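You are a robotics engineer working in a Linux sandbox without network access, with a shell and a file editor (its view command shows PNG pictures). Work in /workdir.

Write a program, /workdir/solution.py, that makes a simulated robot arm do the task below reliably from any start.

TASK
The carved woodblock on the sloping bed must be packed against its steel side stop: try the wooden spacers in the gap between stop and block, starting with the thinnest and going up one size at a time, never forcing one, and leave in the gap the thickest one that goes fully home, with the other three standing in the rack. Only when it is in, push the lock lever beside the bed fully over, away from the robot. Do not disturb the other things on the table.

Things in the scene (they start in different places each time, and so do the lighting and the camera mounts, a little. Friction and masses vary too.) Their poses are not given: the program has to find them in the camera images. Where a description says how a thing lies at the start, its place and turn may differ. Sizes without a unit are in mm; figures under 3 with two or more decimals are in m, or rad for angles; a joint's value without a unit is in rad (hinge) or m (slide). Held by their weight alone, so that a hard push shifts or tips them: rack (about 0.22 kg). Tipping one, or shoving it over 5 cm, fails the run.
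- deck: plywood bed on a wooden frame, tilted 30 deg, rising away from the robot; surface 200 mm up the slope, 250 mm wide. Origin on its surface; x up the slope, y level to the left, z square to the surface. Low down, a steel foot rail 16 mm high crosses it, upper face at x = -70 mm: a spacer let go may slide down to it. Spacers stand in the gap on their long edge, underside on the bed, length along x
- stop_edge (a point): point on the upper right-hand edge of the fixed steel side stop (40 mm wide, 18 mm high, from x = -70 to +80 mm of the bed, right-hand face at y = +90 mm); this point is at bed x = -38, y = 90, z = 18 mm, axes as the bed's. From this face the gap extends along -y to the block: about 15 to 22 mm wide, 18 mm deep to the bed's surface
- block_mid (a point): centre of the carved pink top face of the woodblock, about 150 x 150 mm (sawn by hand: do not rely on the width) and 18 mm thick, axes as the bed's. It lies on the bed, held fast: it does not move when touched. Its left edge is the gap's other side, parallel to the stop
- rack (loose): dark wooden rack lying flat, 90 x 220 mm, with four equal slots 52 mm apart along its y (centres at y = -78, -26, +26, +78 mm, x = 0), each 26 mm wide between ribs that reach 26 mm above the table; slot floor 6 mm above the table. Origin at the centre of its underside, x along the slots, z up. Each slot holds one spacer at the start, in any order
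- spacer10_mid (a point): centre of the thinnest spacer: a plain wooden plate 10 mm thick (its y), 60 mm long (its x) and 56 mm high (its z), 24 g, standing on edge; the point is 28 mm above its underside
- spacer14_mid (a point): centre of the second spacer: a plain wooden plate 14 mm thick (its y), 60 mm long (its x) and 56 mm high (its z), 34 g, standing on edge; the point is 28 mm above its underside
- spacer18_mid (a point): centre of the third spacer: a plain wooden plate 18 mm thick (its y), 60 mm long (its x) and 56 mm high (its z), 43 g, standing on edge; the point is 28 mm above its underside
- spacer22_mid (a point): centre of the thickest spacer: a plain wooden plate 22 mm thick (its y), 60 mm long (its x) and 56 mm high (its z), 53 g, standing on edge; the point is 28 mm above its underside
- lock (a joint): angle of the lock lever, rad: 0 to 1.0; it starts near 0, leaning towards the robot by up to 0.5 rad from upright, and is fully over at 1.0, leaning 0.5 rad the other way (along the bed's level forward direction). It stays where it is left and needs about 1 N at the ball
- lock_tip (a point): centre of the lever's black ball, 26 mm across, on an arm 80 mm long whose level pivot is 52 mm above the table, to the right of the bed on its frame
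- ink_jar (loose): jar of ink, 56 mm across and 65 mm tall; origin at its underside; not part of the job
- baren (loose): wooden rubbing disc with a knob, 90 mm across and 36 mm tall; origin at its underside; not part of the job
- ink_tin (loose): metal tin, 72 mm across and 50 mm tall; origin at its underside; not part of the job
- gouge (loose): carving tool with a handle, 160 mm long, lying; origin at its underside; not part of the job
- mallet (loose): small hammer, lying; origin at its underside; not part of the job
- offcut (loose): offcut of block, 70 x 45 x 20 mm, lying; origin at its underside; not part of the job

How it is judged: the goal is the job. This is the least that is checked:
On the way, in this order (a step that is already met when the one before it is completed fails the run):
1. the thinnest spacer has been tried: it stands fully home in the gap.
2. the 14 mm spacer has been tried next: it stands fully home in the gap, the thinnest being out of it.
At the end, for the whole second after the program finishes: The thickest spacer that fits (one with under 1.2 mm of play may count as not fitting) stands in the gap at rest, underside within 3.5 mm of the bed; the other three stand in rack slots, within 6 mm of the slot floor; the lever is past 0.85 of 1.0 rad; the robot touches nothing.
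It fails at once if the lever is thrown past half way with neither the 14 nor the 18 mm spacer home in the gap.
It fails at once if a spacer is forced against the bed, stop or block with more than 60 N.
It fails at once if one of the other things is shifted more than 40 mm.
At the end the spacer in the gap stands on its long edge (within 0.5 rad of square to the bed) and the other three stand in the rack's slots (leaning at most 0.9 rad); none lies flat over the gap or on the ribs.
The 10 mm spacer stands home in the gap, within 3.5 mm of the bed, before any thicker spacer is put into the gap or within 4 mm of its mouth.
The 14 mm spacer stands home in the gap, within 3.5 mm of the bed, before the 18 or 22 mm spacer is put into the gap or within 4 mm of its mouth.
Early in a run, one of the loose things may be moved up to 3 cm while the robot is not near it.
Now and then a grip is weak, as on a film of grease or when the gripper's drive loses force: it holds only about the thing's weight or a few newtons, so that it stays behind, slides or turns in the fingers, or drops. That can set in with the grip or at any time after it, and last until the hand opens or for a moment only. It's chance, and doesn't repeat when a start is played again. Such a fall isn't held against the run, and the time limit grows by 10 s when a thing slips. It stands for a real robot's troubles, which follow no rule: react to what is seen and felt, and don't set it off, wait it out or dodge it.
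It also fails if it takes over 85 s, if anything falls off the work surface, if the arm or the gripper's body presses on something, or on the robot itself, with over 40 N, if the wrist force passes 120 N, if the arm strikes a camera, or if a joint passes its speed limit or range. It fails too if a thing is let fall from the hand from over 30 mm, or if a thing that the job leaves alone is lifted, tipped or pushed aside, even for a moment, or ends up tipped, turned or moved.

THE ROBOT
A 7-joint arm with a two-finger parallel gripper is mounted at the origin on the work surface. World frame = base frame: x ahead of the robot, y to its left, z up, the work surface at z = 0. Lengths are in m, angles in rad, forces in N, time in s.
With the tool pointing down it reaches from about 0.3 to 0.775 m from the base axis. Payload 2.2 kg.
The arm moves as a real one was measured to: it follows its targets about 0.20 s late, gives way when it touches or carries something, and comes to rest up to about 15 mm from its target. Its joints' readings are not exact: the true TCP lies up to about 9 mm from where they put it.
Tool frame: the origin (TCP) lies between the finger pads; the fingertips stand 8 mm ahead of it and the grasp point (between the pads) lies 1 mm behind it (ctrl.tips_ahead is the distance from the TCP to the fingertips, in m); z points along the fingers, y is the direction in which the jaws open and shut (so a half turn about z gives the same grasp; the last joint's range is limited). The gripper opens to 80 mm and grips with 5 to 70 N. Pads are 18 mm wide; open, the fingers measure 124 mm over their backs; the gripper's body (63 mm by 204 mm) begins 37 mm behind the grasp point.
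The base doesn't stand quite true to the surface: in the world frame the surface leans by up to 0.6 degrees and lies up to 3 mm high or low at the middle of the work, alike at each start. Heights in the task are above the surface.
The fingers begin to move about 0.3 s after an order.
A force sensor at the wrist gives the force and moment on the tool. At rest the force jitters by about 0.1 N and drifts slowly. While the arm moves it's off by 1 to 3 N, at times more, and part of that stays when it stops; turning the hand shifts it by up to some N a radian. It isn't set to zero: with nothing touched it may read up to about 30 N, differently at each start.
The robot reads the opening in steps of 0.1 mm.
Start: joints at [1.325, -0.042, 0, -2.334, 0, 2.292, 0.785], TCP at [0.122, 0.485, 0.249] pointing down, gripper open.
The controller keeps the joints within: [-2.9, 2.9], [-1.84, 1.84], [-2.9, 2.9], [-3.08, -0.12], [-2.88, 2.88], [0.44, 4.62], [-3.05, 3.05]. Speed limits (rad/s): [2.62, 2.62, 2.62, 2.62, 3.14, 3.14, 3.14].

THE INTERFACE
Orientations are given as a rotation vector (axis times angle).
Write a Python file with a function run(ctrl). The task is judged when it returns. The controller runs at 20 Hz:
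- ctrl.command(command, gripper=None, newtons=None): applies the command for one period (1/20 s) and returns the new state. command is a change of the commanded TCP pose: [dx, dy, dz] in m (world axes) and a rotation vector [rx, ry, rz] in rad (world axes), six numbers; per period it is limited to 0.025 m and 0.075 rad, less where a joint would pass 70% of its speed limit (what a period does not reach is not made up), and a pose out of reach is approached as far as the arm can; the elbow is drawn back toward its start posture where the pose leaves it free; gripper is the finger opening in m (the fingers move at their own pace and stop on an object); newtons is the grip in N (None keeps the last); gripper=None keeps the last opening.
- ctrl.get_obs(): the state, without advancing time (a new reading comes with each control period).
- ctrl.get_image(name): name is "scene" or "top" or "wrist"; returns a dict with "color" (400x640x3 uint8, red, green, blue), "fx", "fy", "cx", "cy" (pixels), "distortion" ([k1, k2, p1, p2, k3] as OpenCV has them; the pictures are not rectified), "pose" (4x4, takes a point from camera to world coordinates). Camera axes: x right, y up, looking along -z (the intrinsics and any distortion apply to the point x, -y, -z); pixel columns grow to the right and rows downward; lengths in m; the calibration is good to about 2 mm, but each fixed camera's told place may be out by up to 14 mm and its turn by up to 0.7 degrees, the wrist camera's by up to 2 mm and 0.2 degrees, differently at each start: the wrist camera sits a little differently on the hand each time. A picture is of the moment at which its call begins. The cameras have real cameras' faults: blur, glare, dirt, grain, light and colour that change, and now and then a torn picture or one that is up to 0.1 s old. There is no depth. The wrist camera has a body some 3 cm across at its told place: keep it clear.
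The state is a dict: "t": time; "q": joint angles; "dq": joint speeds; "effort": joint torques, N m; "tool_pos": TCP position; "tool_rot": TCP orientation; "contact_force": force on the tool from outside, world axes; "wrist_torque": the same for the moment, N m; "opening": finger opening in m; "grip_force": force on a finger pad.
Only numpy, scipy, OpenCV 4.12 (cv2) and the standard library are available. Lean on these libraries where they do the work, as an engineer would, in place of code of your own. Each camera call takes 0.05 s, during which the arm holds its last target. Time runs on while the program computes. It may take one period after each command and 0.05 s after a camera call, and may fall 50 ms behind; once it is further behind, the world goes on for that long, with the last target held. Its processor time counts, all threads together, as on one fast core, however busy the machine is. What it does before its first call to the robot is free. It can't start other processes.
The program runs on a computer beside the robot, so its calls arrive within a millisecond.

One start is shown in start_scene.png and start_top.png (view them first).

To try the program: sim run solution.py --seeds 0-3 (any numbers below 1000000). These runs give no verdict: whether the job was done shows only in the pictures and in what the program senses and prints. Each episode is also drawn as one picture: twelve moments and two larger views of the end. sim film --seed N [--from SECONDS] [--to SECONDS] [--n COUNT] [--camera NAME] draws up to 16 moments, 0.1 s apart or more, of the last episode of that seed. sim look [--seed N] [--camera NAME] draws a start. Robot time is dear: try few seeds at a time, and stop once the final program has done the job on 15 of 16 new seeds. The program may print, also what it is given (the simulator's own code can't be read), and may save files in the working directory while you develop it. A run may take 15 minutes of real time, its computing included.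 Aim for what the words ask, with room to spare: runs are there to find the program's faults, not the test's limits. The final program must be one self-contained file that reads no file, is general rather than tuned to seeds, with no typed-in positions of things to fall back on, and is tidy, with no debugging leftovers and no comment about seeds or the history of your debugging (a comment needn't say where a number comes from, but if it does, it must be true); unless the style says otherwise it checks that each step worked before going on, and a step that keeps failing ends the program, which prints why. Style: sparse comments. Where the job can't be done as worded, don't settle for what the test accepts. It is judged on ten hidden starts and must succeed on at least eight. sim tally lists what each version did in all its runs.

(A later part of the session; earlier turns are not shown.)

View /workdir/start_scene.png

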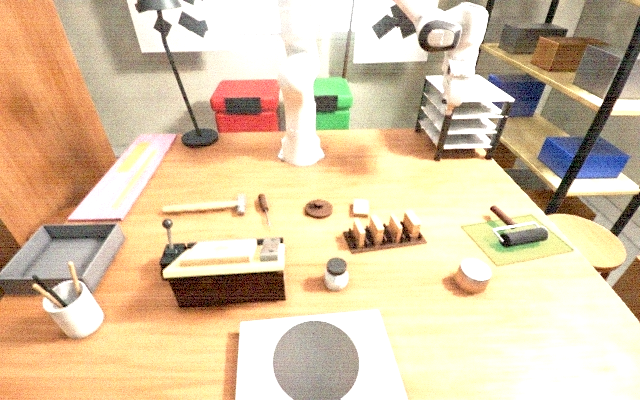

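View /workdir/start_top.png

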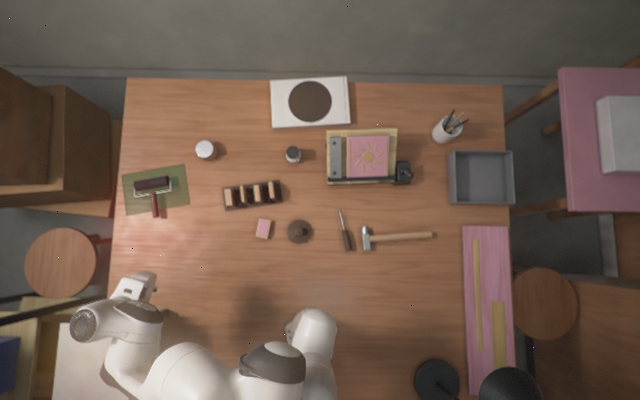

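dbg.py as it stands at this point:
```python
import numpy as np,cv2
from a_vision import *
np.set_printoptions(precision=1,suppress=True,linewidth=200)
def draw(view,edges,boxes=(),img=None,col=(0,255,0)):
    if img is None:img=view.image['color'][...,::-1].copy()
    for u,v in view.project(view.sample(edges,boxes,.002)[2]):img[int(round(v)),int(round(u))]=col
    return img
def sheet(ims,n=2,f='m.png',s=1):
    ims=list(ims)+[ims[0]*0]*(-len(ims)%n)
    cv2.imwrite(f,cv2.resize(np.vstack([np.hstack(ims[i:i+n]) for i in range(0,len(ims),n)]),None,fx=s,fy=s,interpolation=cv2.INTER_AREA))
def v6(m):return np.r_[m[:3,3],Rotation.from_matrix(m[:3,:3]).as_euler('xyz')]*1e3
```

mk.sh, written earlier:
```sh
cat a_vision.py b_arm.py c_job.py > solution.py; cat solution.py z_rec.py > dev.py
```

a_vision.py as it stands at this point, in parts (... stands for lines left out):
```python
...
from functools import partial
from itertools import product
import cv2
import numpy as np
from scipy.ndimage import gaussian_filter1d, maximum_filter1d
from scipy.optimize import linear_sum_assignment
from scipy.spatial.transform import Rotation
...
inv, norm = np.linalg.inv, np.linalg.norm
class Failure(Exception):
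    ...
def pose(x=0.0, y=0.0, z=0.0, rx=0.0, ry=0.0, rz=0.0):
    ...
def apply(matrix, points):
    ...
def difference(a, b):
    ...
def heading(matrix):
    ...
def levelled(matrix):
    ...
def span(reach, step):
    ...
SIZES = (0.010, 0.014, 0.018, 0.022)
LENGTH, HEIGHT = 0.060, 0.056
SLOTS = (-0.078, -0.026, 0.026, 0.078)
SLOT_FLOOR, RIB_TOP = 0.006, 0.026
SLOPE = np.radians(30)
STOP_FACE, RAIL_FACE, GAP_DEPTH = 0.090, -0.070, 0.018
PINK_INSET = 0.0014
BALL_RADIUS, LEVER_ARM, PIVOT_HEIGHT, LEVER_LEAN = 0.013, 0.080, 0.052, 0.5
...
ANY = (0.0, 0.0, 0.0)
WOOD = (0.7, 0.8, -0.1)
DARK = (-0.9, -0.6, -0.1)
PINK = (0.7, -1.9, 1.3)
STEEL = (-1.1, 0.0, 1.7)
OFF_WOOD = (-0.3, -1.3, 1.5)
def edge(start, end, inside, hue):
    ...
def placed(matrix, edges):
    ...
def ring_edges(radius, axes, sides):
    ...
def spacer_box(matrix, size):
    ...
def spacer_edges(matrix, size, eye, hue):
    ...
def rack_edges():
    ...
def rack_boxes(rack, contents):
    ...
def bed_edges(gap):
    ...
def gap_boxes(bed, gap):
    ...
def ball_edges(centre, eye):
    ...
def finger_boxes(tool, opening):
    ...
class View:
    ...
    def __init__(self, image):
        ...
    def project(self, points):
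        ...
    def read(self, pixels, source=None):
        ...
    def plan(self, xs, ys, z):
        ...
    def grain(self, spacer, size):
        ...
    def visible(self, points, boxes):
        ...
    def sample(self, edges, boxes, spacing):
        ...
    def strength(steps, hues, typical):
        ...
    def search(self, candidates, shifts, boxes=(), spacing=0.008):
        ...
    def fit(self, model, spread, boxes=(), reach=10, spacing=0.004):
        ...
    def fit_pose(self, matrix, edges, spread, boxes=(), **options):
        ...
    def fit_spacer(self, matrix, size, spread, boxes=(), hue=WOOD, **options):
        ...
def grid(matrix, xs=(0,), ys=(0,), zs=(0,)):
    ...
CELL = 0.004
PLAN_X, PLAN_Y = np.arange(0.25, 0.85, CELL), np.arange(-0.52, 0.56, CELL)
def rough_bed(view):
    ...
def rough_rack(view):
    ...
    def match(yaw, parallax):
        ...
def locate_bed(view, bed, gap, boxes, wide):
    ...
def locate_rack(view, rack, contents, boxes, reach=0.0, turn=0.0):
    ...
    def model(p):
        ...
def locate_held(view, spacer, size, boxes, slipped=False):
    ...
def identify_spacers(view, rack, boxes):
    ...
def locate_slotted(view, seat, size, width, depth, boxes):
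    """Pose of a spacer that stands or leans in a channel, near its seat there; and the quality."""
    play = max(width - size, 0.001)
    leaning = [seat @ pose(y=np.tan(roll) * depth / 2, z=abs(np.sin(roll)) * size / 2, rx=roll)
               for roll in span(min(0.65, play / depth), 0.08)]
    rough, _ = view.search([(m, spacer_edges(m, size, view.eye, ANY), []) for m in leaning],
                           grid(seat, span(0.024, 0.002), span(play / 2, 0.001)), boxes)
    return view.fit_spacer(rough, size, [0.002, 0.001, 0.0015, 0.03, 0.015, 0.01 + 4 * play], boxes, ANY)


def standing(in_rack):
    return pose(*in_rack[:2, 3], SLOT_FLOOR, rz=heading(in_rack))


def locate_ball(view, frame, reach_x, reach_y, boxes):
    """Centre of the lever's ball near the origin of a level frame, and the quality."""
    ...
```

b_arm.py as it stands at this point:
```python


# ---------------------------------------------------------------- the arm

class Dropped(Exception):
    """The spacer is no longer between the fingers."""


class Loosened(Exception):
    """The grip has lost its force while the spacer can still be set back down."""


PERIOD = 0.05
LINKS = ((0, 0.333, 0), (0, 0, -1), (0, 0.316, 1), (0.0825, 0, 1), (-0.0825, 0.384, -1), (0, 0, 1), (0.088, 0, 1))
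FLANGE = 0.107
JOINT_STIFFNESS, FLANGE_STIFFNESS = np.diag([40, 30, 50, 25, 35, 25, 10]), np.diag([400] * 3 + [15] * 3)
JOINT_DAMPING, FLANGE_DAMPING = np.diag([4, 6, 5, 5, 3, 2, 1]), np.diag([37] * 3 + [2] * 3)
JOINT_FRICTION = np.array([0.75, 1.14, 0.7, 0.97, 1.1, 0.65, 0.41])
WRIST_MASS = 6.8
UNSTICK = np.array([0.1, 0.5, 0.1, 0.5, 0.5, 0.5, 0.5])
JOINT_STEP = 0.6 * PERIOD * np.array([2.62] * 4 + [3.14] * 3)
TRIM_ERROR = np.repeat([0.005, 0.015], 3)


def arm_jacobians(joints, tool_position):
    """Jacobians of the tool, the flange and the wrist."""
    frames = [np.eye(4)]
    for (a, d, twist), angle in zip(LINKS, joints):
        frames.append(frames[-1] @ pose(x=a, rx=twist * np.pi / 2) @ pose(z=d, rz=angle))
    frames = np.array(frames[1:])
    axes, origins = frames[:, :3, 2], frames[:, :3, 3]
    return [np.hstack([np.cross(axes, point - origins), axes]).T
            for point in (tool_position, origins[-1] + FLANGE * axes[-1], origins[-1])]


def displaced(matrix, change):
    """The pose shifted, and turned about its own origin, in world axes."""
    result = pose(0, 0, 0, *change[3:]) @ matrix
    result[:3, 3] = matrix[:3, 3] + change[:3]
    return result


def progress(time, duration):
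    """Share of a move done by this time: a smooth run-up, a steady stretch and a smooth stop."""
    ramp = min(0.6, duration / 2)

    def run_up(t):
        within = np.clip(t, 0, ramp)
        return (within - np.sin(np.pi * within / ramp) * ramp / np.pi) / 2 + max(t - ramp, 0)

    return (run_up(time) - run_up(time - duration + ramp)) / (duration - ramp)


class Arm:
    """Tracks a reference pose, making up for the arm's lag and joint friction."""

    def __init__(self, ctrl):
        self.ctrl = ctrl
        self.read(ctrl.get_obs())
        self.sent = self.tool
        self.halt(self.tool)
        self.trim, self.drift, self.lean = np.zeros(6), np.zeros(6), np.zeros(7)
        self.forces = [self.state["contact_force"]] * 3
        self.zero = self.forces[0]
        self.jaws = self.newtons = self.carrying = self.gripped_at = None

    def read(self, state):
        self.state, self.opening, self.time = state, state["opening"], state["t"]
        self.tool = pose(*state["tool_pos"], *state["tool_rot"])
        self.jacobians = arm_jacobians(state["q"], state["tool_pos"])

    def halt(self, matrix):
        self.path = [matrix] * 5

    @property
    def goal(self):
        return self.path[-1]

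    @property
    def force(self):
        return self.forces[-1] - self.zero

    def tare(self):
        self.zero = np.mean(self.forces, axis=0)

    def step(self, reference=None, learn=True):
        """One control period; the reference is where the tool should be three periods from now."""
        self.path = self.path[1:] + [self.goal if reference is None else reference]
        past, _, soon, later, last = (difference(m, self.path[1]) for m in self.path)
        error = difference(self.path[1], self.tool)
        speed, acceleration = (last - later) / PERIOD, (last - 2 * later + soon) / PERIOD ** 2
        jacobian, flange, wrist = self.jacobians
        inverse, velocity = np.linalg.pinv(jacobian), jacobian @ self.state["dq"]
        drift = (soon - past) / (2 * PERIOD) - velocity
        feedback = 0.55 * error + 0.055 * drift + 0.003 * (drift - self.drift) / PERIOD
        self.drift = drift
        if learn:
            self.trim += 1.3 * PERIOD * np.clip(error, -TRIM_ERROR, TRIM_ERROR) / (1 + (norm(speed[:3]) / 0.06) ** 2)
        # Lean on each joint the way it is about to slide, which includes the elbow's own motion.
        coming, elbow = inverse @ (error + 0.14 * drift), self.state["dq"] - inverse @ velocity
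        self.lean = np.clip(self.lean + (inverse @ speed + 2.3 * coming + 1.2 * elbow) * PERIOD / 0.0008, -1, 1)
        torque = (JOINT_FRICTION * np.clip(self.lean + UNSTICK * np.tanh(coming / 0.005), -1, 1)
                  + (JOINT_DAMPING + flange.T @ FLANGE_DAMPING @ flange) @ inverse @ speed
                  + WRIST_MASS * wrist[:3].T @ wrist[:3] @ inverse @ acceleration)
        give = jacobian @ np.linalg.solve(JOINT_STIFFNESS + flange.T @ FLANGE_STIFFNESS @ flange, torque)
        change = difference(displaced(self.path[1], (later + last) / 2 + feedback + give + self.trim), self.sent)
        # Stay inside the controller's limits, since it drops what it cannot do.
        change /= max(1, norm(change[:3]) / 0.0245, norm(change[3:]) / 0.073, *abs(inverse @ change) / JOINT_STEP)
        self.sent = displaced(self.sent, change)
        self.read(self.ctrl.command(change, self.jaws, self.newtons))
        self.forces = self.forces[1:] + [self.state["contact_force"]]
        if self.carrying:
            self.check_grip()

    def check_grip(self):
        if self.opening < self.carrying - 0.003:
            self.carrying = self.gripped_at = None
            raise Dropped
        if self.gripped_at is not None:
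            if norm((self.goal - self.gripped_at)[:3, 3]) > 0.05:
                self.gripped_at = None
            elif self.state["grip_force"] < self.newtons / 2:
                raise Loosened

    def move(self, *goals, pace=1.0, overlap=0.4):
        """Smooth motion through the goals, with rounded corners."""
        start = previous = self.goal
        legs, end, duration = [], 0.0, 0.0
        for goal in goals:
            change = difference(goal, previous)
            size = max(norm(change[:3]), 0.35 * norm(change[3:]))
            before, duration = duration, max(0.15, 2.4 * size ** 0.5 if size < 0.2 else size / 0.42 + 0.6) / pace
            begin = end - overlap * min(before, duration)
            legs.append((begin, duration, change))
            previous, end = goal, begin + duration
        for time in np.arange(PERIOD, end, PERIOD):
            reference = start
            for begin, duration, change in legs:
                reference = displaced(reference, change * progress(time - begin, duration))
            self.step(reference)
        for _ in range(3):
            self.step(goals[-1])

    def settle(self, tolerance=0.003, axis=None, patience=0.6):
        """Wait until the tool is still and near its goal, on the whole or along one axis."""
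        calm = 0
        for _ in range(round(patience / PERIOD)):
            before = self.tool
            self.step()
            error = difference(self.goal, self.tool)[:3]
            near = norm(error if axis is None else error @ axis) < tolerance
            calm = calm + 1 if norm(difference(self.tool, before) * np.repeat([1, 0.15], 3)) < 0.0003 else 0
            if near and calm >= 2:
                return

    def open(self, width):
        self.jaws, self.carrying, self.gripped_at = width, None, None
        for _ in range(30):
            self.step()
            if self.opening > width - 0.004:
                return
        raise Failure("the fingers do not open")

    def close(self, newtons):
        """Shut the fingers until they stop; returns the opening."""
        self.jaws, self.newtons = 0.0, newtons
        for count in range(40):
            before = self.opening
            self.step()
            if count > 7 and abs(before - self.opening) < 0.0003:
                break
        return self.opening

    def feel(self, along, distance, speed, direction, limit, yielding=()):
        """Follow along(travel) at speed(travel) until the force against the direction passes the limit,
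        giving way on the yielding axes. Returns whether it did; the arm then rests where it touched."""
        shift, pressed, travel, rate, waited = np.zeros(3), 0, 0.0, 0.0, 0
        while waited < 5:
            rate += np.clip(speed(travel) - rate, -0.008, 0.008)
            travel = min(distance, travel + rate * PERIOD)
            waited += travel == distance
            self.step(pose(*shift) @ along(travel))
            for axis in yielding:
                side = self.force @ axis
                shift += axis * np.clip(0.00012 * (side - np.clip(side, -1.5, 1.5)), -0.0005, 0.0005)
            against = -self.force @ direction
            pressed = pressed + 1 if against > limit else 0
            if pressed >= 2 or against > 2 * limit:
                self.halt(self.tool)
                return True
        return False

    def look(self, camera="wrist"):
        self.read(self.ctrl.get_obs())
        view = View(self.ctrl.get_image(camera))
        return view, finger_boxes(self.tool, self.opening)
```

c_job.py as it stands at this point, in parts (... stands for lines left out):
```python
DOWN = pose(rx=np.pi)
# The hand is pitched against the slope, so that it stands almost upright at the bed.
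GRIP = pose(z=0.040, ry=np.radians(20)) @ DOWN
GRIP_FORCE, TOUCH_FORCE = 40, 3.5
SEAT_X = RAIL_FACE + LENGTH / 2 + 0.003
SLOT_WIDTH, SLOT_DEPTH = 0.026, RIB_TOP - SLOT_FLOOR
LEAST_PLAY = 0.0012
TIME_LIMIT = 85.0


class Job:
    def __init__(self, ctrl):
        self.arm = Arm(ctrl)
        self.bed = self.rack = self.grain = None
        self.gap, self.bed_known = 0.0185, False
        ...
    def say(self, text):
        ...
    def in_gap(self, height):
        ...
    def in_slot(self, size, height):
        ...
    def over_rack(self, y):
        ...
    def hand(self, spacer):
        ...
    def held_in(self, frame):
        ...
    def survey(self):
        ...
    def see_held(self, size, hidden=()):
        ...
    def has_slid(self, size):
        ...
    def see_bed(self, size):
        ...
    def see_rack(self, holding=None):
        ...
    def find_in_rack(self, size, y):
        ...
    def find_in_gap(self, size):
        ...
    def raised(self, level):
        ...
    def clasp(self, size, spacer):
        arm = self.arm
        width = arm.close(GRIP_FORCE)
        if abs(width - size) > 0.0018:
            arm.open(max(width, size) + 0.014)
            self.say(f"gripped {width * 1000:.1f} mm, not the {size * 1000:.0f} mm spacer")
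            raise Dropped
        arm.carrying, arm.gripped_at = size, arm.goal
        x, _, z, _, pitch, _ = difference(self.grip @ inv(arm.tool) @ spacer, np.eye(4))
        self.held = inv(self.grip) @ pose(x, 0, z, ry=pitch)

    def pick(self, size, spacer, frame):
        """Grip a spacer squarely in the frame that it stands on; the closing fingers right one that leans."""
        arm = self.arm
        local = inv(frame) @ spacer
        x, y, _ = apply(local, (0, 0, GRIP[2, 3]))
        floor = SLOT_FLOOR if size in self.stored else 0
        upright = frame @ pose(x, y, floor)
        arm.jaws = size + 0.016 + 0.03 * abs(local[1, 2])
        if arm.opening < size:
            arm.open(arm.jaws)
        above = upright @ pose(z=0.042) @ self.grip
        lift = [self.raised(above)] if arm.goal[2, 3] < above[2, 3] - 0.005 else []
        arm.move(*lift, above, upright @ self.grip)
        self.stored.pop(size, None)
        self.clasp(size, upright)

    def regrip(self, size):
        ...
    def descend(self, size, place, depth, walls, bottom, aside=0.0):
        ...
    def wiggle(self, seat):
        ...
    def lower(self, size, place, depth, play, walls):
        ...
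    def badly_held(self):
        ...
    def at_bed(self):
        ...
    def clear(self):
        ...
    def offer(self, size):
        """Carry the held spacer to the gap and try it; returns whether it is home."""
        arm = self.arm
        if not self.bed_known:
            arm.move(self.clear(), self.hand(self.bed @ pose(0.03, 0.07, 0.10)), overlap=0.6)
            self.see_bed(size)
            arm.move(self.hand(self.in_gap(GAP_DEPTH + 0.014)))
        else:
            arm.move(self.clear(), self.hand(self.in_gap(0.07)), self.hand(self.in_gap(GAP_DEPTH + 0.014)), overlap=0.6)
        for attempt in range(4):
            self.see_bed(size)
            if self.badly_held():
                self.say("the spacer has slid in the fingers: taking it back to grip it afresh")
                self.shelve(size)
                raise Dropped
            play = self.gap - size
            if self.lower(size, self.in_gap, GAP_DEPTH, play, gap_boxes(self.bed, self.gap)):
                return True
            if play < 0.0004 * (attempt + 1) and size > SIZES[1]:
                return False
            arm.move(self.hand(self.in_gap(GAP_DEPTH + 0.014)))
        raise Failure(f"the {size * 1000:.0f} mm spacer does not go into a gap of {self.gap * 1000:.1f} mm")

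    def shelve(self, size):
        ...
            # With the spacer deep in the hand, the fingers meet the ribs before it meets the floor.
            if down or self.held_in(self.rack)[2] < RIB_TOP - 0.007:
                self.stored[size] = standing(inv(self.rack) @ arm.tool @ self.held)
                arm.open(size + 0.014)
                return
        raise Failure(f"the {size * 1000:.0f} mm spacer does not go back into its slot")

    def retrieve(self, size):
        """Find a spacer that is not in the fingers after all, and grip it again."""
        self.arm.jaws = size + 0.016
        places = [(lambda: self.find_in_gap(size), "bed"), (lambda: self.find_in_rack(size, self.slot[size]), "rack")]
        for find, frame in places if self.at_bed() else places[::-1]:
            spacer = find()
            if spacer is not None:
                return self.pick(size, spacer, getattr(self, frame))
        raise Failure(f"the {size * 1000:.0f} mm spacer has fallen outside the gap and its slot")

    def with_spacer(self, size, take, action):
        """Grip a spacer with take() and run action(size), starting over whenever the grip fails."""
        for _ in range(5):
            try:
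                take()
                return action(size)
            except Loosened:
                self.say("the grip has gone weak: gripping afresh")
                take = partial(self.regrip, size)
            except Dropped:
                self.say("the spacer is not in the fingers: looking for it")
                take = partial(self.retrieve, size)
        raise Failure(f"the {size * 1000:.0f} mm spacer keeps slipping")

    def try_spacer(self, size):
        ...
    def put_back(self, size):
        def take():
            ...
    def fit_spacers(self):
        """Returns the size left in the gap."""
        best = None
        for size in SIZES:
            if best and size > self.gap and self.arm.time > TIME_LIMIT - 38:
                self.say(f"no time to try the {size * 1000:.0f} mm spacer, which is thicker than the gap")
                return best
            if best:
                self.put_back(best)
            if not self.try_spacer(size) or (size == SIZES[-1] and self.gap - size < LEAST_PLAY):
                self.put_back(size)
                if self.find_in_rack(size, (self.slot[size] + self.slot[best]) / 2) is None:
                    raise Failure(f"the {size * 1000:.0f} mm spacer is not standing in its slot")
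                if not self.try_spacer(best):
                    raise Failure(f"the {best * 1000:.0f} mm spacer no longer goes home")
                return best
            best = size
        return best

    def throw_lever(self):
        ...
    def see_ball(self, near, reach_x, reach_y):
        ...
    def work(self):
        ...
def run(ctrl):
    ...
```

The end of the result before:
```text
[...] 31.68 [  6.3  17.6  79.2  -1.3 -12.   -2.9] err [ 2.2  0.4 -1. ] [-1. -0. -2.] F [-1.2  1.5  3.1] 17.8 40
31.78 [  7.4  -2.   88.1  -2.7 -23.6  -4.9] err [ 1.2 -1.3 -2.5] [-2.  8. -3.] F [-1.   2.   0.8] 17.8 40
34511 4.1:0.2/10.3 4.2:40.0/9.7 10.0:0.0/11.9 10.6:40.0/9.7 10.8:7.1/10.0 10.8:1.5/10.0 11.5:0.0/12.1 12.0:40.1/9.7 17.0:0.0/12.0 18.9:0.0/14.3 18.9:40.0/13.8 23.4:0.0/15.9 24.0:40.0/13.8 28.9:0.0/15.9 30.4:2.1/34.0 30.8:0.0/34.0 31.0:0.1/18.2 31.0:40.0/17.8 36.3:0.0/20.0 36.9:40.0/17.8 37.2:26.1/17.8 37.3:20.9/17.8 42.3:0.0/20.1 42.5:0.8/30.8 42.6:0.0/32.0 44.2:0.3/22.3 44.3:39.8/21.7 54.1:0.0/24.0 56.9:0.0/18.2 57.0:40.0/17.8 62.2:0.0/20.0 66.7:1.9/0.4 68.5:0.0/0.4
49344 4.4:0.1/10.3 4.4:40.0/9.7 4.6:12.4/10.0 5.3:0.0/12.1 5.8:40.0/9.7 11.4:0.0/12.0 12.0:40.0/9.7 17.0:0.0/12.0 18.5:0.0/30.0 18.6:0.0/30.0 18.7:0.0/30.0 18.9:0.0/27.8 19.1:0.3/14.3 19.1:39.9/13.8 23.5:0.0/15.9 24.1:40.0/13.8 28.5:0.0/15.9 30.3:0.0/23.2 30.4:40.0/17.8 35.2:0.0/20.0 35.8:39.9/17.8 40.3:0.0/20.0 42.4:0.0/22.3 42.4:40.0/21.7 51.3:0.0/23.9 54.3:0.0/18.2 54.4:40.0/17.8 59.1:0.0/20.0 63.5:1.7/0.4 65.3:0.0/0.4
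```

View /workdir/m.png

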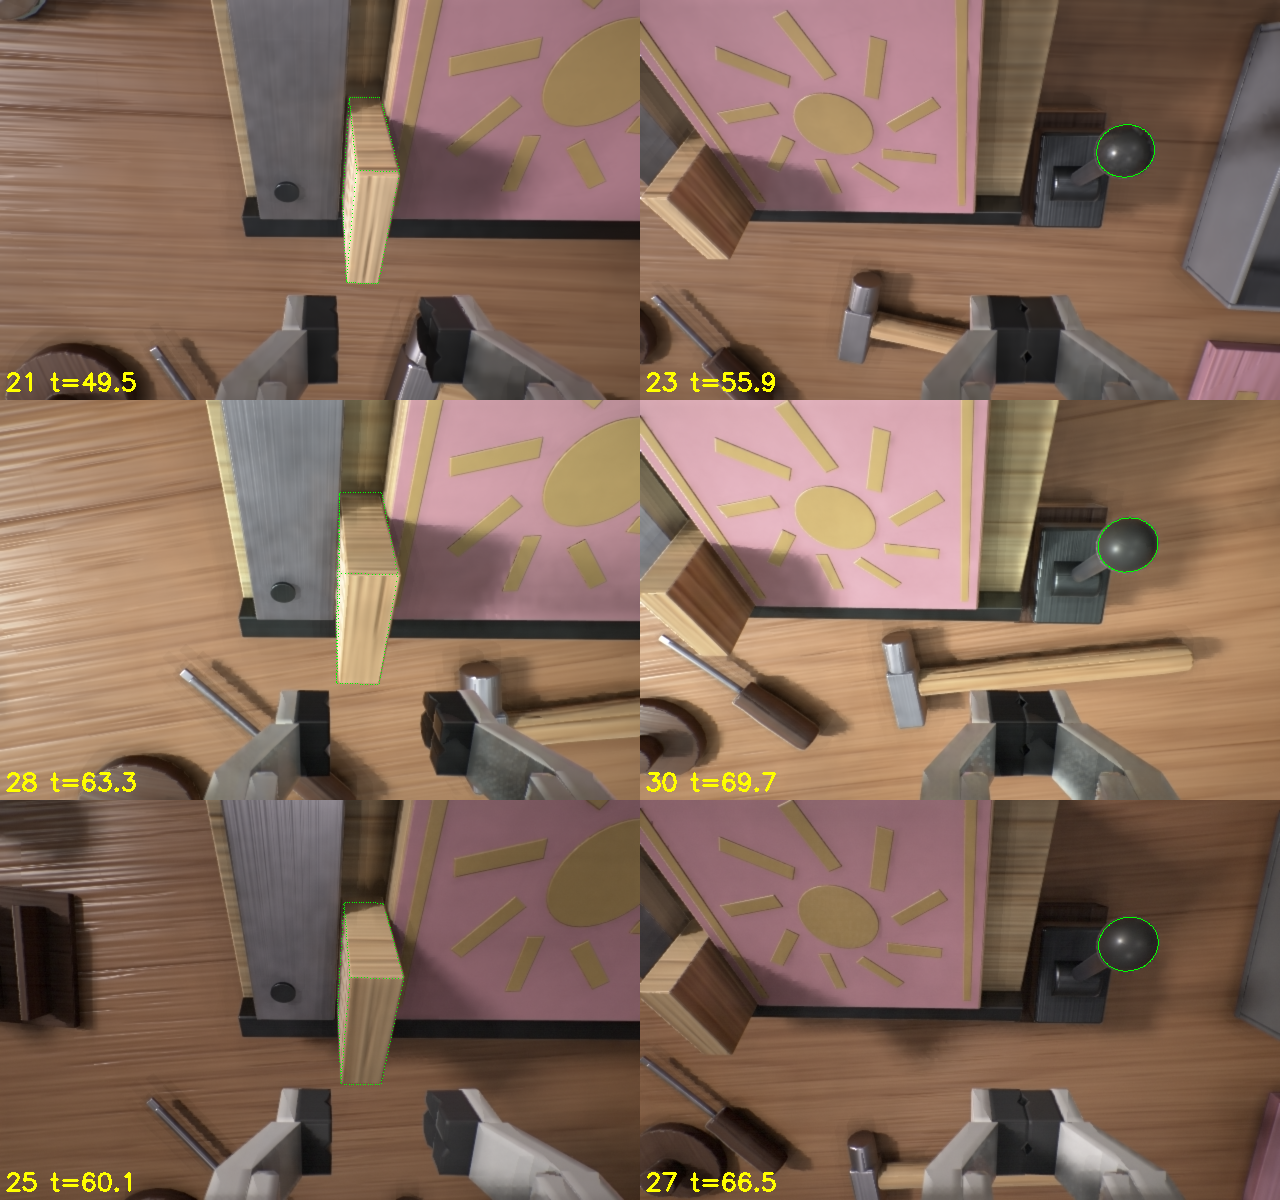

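```bash
cd /workdir; python3 - <<'E'
s=open('a_vision.py').read()
a=s.index("    rough, _ = view.search([(m, spacer_edges(m, size, view.eye, ANY), []) for m in leaning]");b=s.index("def standing(")
s=s[:a]+'''
    def upper_edges(matrix):
        edges = spacer_edges(matrix, size, view.eye, ANY)
        return edges[edges[:, 1, 2] > HEIGHT / 2]

    rough, _ = view.search([(m, upper_edges(m), []) for m in leaning],
                           grid(seat, span(0.024, 0.002), span(play / 2, 0.001)), boxes)
    return view.fit_pose(rough, upper_edges(rough), [0.002, 0.001, 0.0015, 0.03, 0.015, 0.01 + 4 * play], boxes)


'''+s[b:]
open('a_vision.py','w').write(s)
s=open('b_arm.py').read()
s=s.replace("< self.newtons / 2","< 0.7 * self.newtons")
open('b_arm.py','w').write(s)
s=open('c_job.py').read()
s=s.replace("arm.move(*lift, above, upright @ self.grip)","arm.move(*lift, above, upright @ self.grip, pace=0.85, overlap=0.3)").replace("size + 0.016 + 0.03","size + 0.018 + 0.03")
s=s.replace('''            raise Dropped
        arm.carrying, arm''','''            for other in self.stored:
                if abs(width - other) < 0.001 and not self.at_bed():
                    self.slot[size], self.slot[other] = self.slot[other], self.slot[size]
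                    self.stored[other] = inv(self.rack) @ spacer
            raise Dropped
        arm.carrying, arm''')
s=s.replace('''            if best and size > self.gap and self.arm.time > TIME_LIMIT - 38:
                self.say(f"no time to try the {size * 1000:.0f} mm spacer, which is thicker than the gap")
                return best
''','''            if best and self.gap - best < LEAST_PLAY:
                self.say(f"{name(best)} fills the gap, so no thicker one can go in")
                return best
            if best and self.gap - size < LEAST_PLAY / 2 and self.arm.time > TIME_LIMIT - LAST_TRY_TIME:
                self.say(f"no time to try {name(size)}, which the camera shows to be too thick")
                return best
''')
s=s.replace("TIME_LIMIT = 85.0\n","TIME_LIMIT, LAST_TRY_TIME = 85.0, 40.0\n\n\ndef name(size):\n    return f\"the {size * 1000:.0f} mm spacer\"\n@@")
h,t=s.split("@@")
t=t.replace("the {size * 1000:.0f} mm spacer","{name(size)}").replace("the {best * 1000:.0f} mm spacer","{name(best)}")
s=h+t
a=s.index("    def retrieve");b=s.index("    def with_spacer")
s=s[:a]+'''    def retrieve(self, size, bound_for_rack):
        """Find a spacer that is not in the fingers after all, and grip it again if need be."""
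        self.arm.jaws = size + 0.018
        for look_in_gap in (self.at_bed(), not self.at_bed()):
            spacer = self.find_in_gap(size) if look_in_gap else self.find_in_rack(size, self.slot[size])
            if spacer is not None:
                if look_in_gap or not bound_for_rack:
                    self.pick(size, spacer, self.bed if look_in_gap else self.rack)
                return
        raise Failure(f"{name(size)} has fallen outside the gap and its slot")

'''+s[b:]
s=s.replace("partial(self.retrieve, size)","partial(self.retrieve, size, action == self.shelve)").replace("return action(size)","return action(size) if self.arm.carrying else None")
open('c_job.py','w').write(s)
E
sh mk.sh; sim run dev.py --seeds 6-11 | grep -v "11\.[0-9]\] F"
```

```text
seed 6: ran (39.08 s, 0.28 s of it while the program computed)
  peaks (forces smoothed over 0.04 s; joint_speed as a share of its limit): {'wrist_N': 9.88, 'joint_speed': 0.55}
  printed:
      9.5 s      10 gap at [0.6 0.9 2.2] F [-2.2  0.6 12. ] held [-1.2 -0.3 -0.6 -5.7] g 40
      9.5 s  the 10 mm spacer is home in the gap of 17.3 mm
     14.9 s      10 rack at [0.4 0.1 0.2] F [-1.2 -0.2  5.4] held [ -5.4  -0.6  -1.9 -39.2] g 40
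     22.5 s      14 gap at [-0.3  0.4  2.4] F [-3.7  1.3 15.6] held [ -3.5   0.2   2.6 -13.6] g 40
     22.5 s  the 14 mm spacer is home in the gap of 17.4 mm
     27.4 s      14 rack at [-0.6 -7.5 21.7] F [-2.  -1.8  6.5] held [ -6.8  -0.3   1.5 -42.1] g 40
     31.8 s      14 rack at [-0.1 -3.3 19.7] F [-4.9 -2.7 12.4] held [ -6.9  -0.4   1.4 -43.5] g 41
     36.1 s      14 rack at [-0.1 -1.6 19.4] F [-2.5 -2.4 11.5] held [ -7.3  -0.5   1.1 -39.8] g 42
     37.8 s  stopped: the 14 mm spacer does not go back into its slot
    rec 85033
seed 7: ran (70.79 s, 0.34 s of it while the program computed)
  peaks (forces smoothed over 0.04 s; joint_speed as a share of its limit): {'wrist_N': 13.12, 'joint_speed': 0.43}
  printed:
      9.7 s      10 gap at [-0.2  0.9  0.5] F [-2.7  2.4 10.4] held [-1.8  0.7 -0.2 -7.5] g 40
      9.7 s  the 10 mm spacer is home in the gap of 19.7 mm
     15.0 s      10 rack at [ 0.7 -0.   0.4] F [-1.6 -0.2  5.1] held [ -5.4   0.6  -0.2 -20.2] g 40
     22.0 s      14 gap at [-0.1 -0.6  1.6] F [-2.4 -0.1  9.2] held [ -1.1   1.2   2.4 -18.1] g 40
     22.0 s  the 14 mm spacer is home in the gap of 19.9 mm
     27.4 s      14 rack at [ 0.2 -0.1  0. ] F [-2.8 -0.2  9.6] held [ -4.5   0.7   1.4 -40.7] g 40
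     30.3 s  the grip has gone weak: gripping afresh
     36.3 s      18 gap at [0.1 0.8 1. ] F [-0.8  2.8  9.9] held [ -2.3   0.7   0.8 -15.6] g 40
     36.3 s  the 18 mm spacer is home in the gap of 19.9 mm
     42.1 s      18 rack at [ 1.   0.4 -0.7] F [-0.8  0.3  4.7] held [ -6.2   0.6   0.1 -39. ] g 40
     48.2 s      22 gap at [-0.7  0.  19.6] F [-2.  -0.1 14.7] held [-1.   1.   0.3 -7.5] g 40
     48.2 s  the 22 mm spacer does not go into the gap of 19.9 mm
     52.2 s      22 rack at [ 0.7  0.4 14. ] F [-0.1  0.3  0. ] held [-0.9  1.   0.5 -4.3] g 40
     52.9 s      22 rack at [-0.2  0.6  1.1] F [-2.8  0.1  8.2] held [-0.9  1.   0.5 -4.3] g 40
     61.4 s      18 gap at [-0.2  0.7  1. ] F [-1.6  2.9 10.5] held [ -0.8   0.9   1.8 -15.3] g 40
     61.4 s  the 18 mm spacer is home in the gap of 19.9 mm
     69.4 s  done: the 18 mm spacer is in and the lever is over
    rec 56409
seed 8: ran (55.77 s, 0.27 s of it while the program computed)
  peaks (forces smoothed over 0.04 s; joint_speed as a share of its limit): {'wrist_N': 8.74, 'joint_speed': 0.42}
  printed:
      9.6 s      10 gap at [-0.3  0.6  0.3] F [-1.7  2.4  7.4] held [ -2.4   0.8   0.2 -15.2] g 40
      9.6 s  the 10 mm spacer is home in the gap of 18.1 mm
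     14.8 s      10 rack at [ 0.2  0.2 -0. ] F [-1.5 -0.8  7.2] held [ -5.7   0.6  -0.1 -43. ] g 40
     21.8 s      14 gap at [-0.3  1.   0.8] F [-2.7 -0.3 11. ] held [-1.1  1.1 -0.2 -3.5] g 40
     21.8 s  the 14 mm spacer is home in the gap of 18.2 mm
     26.9 s      14 rack at [0.5 0.3 1. ] F [-1.7  0.1  5.7] held [ -4.7   0.5  -1.2 -32.1] g 40
     33.6 s      18 gap at [-0.2  0.6 19. ] F [-0.9 -0.6 10.2] held [ -3.    1.    3.1 -27. ] g 40
     33.6 s  the 18 mm spacer does not go into the gap of 18.2 mm
     37.2 s      18 rack at [-0.2 -0.1 21.9] F [-2.3 -2.  10.4] held [ -3.3   0.8   3.  -29.4] g 40
     38.8 s      18 rack at [0.5 3.  2.2] F [-0.5 -0.3  5.4] held [ -3.3   0.8   3.  -29.4] g 40
     46.7 s      14 gap at [0.3 0.9 1.2] F [0.2 1.6 7.6] held [-1.4  1.2 -0.2  0.3] g 40
     46.7 s  the 14 mm spacer is home in the gap of 18.3 mm
     54.4 s  done: the 14 mm spacer is in and the lever is over
    rec 66638
seed 9: ran (72.47 s, 0.27 s of it while the program computed)
  peaks (forces smoothed over 0.04 s; joint_speed as a share of its limit): {'wrist_N': 13.62, 'joint_speed': 0.58}
  printed:
      4.8 s  the grip has gone weak: gripping afresh
     11.4 s      10 gap at [0.4 0.2 1.1] F [-0.3  0.7  9.1] held [ -2.4  -0.6  -0.2 -41. ] g 40
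     11.4 s  the 10 mm spacer is home in the gap of 22.0 mm
     12.6 s  the grip has gone weak: gripping afresh
     18.5 s      10 rack at [0.3 0.  0.7] F [-1.5 -0.1  4.9] held [ -6.   -0.6  -0.5 -69.5] g 40
     26.2 s  the spacer has moved in the fingers
     26.3 s      14 gap at [-7.  -2.1 -0.6] F [-0.   0.5  0.8] held [-17.9  -2.8   1.9 182.8] g 5
     26.3 s  the 14 mm spacer is home in the gap of 22.0 mm
     31.7 s      14 rack at [ 0.3 -0.9  1.9] F [-2.4  0.2  5.3] held [-14.7  -0.3   2.7 146. ] g 40
     39.2 s      18 gap at [-0.  -0.3  0.6] F [-1.7  1.7  9.5] held [ -2.3  -0.7   1.1 -40.5] g 40
     39.2 s  the 18 mm spacer is home in the gap of 22.0 mm
     44.5 s      18 rack at [-0.3 -0.1  1.6] F [-2.6  0.9  7.9] held [ -6.7  -0.3   1.4 -52.4] g 40
     51.0 s      22 gap at [-0.9  0.2 18.3] F [-0.3  0.8  8.9] held [  0.9  -0.3   0.8 -33. ] g 40
     51.0 s  the 22 mm spacer does not go into the gap of 22.0 mm
     54.8 s      22 rack at [ 0.5  0.  14.1] F [-0.2  0.   0.2] held [  0.2  -0.3  -0.1 -22.2] g 40
     55.5 s      22 rack at [0.4 0.3 3. ] F [-0.8  0.1  5.2] held [  0.2  -0.3  -0.1 -22.2] g 40
     63.9 s      18 gap at [ 0.1 -0.   0.8] F [-1.   2.1  8.6] held [ -0.3  -0.6   3.  -36.9] g 40
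     63.9 s  the 18 mm spacer is home in the gap of 22.0 mm
     71.1 s  done: the 18 mm spacer is in and the lever is over
    rec 02745
seed 10: ran (56.93 s, 0.28 s of it while the program computed)
  peaks (forces smoothed over 0.04 s; joint_speed as a share of its limit): {'wrist_N': 10.05, 'joint_speed': 0.38}
  printed:
      9.6 s      10 gap at [0.4 0.7 0.9] F [-1.8  0.7  7.7] held [-1.8  1.5  2.3 -9.8] g 40
      9.6 s  the 10 mm spacer is home in the gap of 17.8 mm
     15.2 s      10 rack at [0.7 0.1 1.1] F [-1.5  0.1  5. ] held [ -5.4   1.4   2.1 -31.4] g 40
     22.0 s      14 gap at [-0.   0.2  1.4] F [-1.5 -0.3 21.4] held [0.1 1.7 1.2 1.2] g 40
     22.0 s  the 14 mm spacer is home in the gap of 18.0 mm
     27.0 s      14 rack at [ 0.6 -0.2  4.9] F [-5.1  0.5 11.5] held [ -3.1   1.8   1.4 -10.5] g 40
     34.0 s      18 gap at [ 0.   0.2 19.2] F [-1.2 -0.3  9.5] held [ -1.1   1.3   4.5 -34.7] g 40
     34.0 s  the 18 mm spacer does not go into the gap of 18.0 mm
     38.1 s      18 rack at [ 0.4  0.2 20.9] F [-1.8 -0.3  8.7] held [ -1.1   1.3   4.3 -36.7] g 40
     40.3 s      18 rack at [0.6 2.4 1.4] F [-0.7 -0.6  4.9] held [ -1.1   1.3   4.3 -36.7] g 40
     48.4 s      14 gap at [0.2 0.7 1.3] F [-1.8  0.8  7.9] held [-0.   1.7  1.9 -4.9] g 40
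     48.4 s  the 14 mm spacer is home in the gap of 18.0 mm
     55.6 s  done: the 14 mm spacer is in and the lever is over
    rec 22325
seed 11: ran (75.56 s, 0.51 s of it while the program computed)
  peaks (forces smoothed over 0.04 s; joint_speed as a share of its limit): {'wrist_N': 11.96, 'joint_speed': 0.43}
  printed:
      9.9 s      10 gap at [ 0.1 -0.3 -1.9] F [-1.5  2.3 12.5] held [ -4.2  -0.8  -1.8 -35.4] g 40
      9.9 s  the 10 mm spacer is home in the gap of 19.0 mm
     15.5 s      10 rack at [0.2 0.4 1.6] F [-1.5 -1.2  5.5] held [ -8.5  -0.5   0.4 -51.2] g 40
     22.3 s      14 gap at [-0.7  1.3  0.3] F [-1.4  2.3  8.4] held [ -0.7  -0.1   1.  -11.3] g 40
     22.3 s  the 14 mm spacer is home in the gap of 19.2 mm
     27.8 s      14 rack at [0.3 0.3 0.6] F [-1.3 -0.3  5.3] held [ -3.4  -0.6   0.5 -35.6] g 40
     34.9 s      18 gap at [-0.3  0.4  0. ] F [-1.   4.1 17.2] held [ -1.3  -0.3   0.4 -16.5] g 40
     34.9 s  the 18 mm spacer is home in the gap of 19.2 mm
     40.0 s      18 rack at [1.1 0.5 5.2] F [-4.3 -1.4 11.8] held [ -5.   -0.3   0.6 -31.2] g 40
     40.4 s      18 rack at [1.2 0.6 5.1] F [-0.9 -0.2  4.1] held [ -5.   -0.3   0.6 -31.2] g 40
     40.5 s      18 rack at [1.1 0.6 5. ] F [-1.2 -0.7  6.4] held [ -5.   -0.3   0.6 -31.2] g 40
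     47.7 s      22 gap at [-0.2  0.5 18. ] F [-1.2  0.7 14.8] held [ -2.9  -0.4   5.  -28.4] g 40
     47.7 s  the 22 mm spacer does not go into the gap of 19.3 mm
     51.9 s      22 rack at [ 0.4  0.3 21. ] F [-2.  -0.8  7.1] held [ -3.2  -0.9   5.  -26.4] g 40
     56.4 s      22 rack at [ 0.3 -0.3 20. ] F [-2.8 -0.3  9.5] held [ -3.4  -1.1   4.6 -30.4] g 40
     58.0 s      22 rack at [0.5 3.3 0.3] F [-1.6  0.   5. ] held [ -3.4  -1.1   4.6 -30.4] g 40
     66.4 s      18 gap at [-0.3  0.4  0.1] F [-1.1  1.   8.2] held [ -0.8  -0.2   0.6 -15.2] g 40
     66.4 s  the 18 mm spacer is home in the gap of 19.3 mm
     74.1 s  done: the 18 mm spacer is in and the lever is over
    rec 74050
seed 6 drawn, picture: /workdir/pics/film_23_6.png
seed 7 drawn, picture: /workdir/pics/film_23_7.png
seed 8 drawn, picture: /workdir/pics/film_23_8.png
seed 9 drawn, picture: /workdir/pics/film_23_9.png
seed 10 drawn, picture: /workdir/pics/film_23_10.png
seed 11 drawn, picture: /workdir/pics/film_23_11.png
6 run
```

```bash
cd /workdir; cat > rk.py <<'E'
from dbg import *
import pickle,sys
out=[]
for a in sys.argv[1:]:
    r,*ts=a.split(':');log,ims,fits=pickle.load(open(f'd/r{r}.pkl','rb'));print(r)
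    for k,(n,i,o,J) in enumerate(ims[:-1]):
        F=[f for f in fits if f[0]==k and len(f[3])>=12]
        if F:
            N=ims[k+1][3];print(k,'%.1f'%o['t'],v6(N['rack']),'%.2f'%F[-1][4],{round(s*1e3):v6(m)[:2].round(1).tolist() for s,m in sorted(N['stored'].items())})
            if any(0<float(t)-o['t']<3 for t in ts):out.append(draw(View(i),F[-1][1],F[-1][2]))
sheet(out)
E
python3 rk.py 85033:15:27.4 66638:37.2 22325:27:38.1 74050:40:51.9:28
```

View /workdir/m.png

```text
85033
1 2.5 [615.  238.6  10.   -2.1 -14.8 -60.5] 0.46 {14: [-4.2, 79.4], 18: [0.0, 27.3], 22: [-0.8, -79.0]}
5 12.5 [616.2 237.4   7.4  -6.2  -1.8 -71.7] 0.41 {14: [-4.6, 79.3], 18: [0.2, 27.6], 22: [-1.1, -78.7]}
10 25.7 [ 613.6  217.3    6.7   -2.2    0.6 -137.3] 0.29 {10: [-1.0, -25.8], 18: [1.2, 27.7], 22: [-1.1, -78.7]}
12 30.2 [ 616.   228.1    8.5   -0.8   -6.4 -134.4] 0.30 {10: [-1.6, -26.1], 18: [1.2, 28.4], 22: [-1.4, -78.7]}
14 34.5 [ 618.   243.1    8.6    1.3   -0.4 -141.2] 0.29 {10: [-1.2, -26.5], 18: [0.5, 28.8], 22: [-1.5, -78.7]}
66638
1 2.1 [485.2 229.8   5.4  -5.  -15.7 -45.8] 0.46 {14: [-4.1, -78.3], 18: [-1.0, 79.4], 22: [-2.9, -26.6]}
5 12.5 [485.2 228.3   4.7  -5.4 -11.6 -50.6] 0.46 {14: [-4.4, -78.1], 18: [-1.3, 79.8], 22: [-3.5, -26.5]}
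10 24.6 [485.7 227.7   2.7  -7.2  -3.7 -50.6] 0.39 {10: [0.3, 26.4], 18: [-1.3, 79.6], 22: [-4.2, -25.8]}
14 35.7 [483.  225.6   3.3  -5.4  -6.8 -70. ] 0.39 {10: [2.4, 27.2], 14: [0.5, -77.7], 22: [-3.9, -25.5]}
17 40.7 [486.  227.7   5.   -5.5 -13.9 -51.2] 0.41 {10: [2.9, 26.3], 18: [2.6, 77.6], 22: [-4.1, -25.8]}
22325
1 2.4 [544.  133.2   3.8  -9.5 -11.  168.1] 0.52 {14: [-1.4, -77.6], 18: [0.5, 77.9], 22: [-2.3, -26.3]}
5 12.8 [543.2 131.7   3.9 -10.2 -10.  164.9] 0.48 {14: [-1.6, -77.2], 18: [1.2, 78.7], 22: [-2.1, -25.8]}
10 24.9 [542.5 132.8   0.3  -3.6  -2.8 164.7] 0.45 {10: [1.7, 26.0], 18: [1.0, 78.6], 22: [-2.3, -25.4]}
14 36.3 [542.6 128.7   3.7  -8.5  -7.6 153.9] 0.39 {10: [2.4, 26.7], 14: [0.6, -78.2], 22: [-2.3, -24.3]}
17 42.2 [543.3 130.5   3.   -8.  -13.2 160.4] 0.46 {10: [2.5, 26.3], 18: [2.5, 77.9], 22: [-2.0, -24.4]}
74050
1 2.2 [ 532.3  165.7    5.    -8.1  -11.8 -149.3] 0.53 {14: [-1.0, -26.4], 18: [2.6, -78.8], 22: [-0.7, 79.3]}
5 13.1 [ 530.5  164.1    3.5   -5.3   -8.1 -155.8] 0.48 {14: [-0.9, -26.1], 18: [2.3, -78.8], 22: [-0.3, 80.3]}
9 25.4 [ 530.9  163.7    3.5   -6.6   -6.7 -152.8] 0.44 {10: [2.4, 26.1], 18: [2.5, -78.5], 22: [-0.0, 80.4]}
14 37.9 [ 530.1  164.9   -0.7   -1.8   -2.2 -154. ] 0.50 {10: [2.7, 26.2], 14: [1.6, -26.2], 22: [-0.2, 80.4]}
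21 50.0 [ 528.9  161.4    3.2   -5.8   -7.5 -160.7] 0.38 {10: [2.0, 27.2], 14: [3.5, -25.6], 18: [1.5, -77.5]}
23 54.6 [ 528.6  159.2    3.9   -4.2   -7.2 -166.6] 0.40 {10: [2.3, 27.7], 14: [3.5, -24.9], 18: [1.5, -77.5]}
26 59.9 [ 530.   160.8    3.    -5.3  -10.3 -169.2] 0.43 {10: [1.9, 27.3], 14: [2.8, -25.4], 22: [3.9, 79.3]}
```

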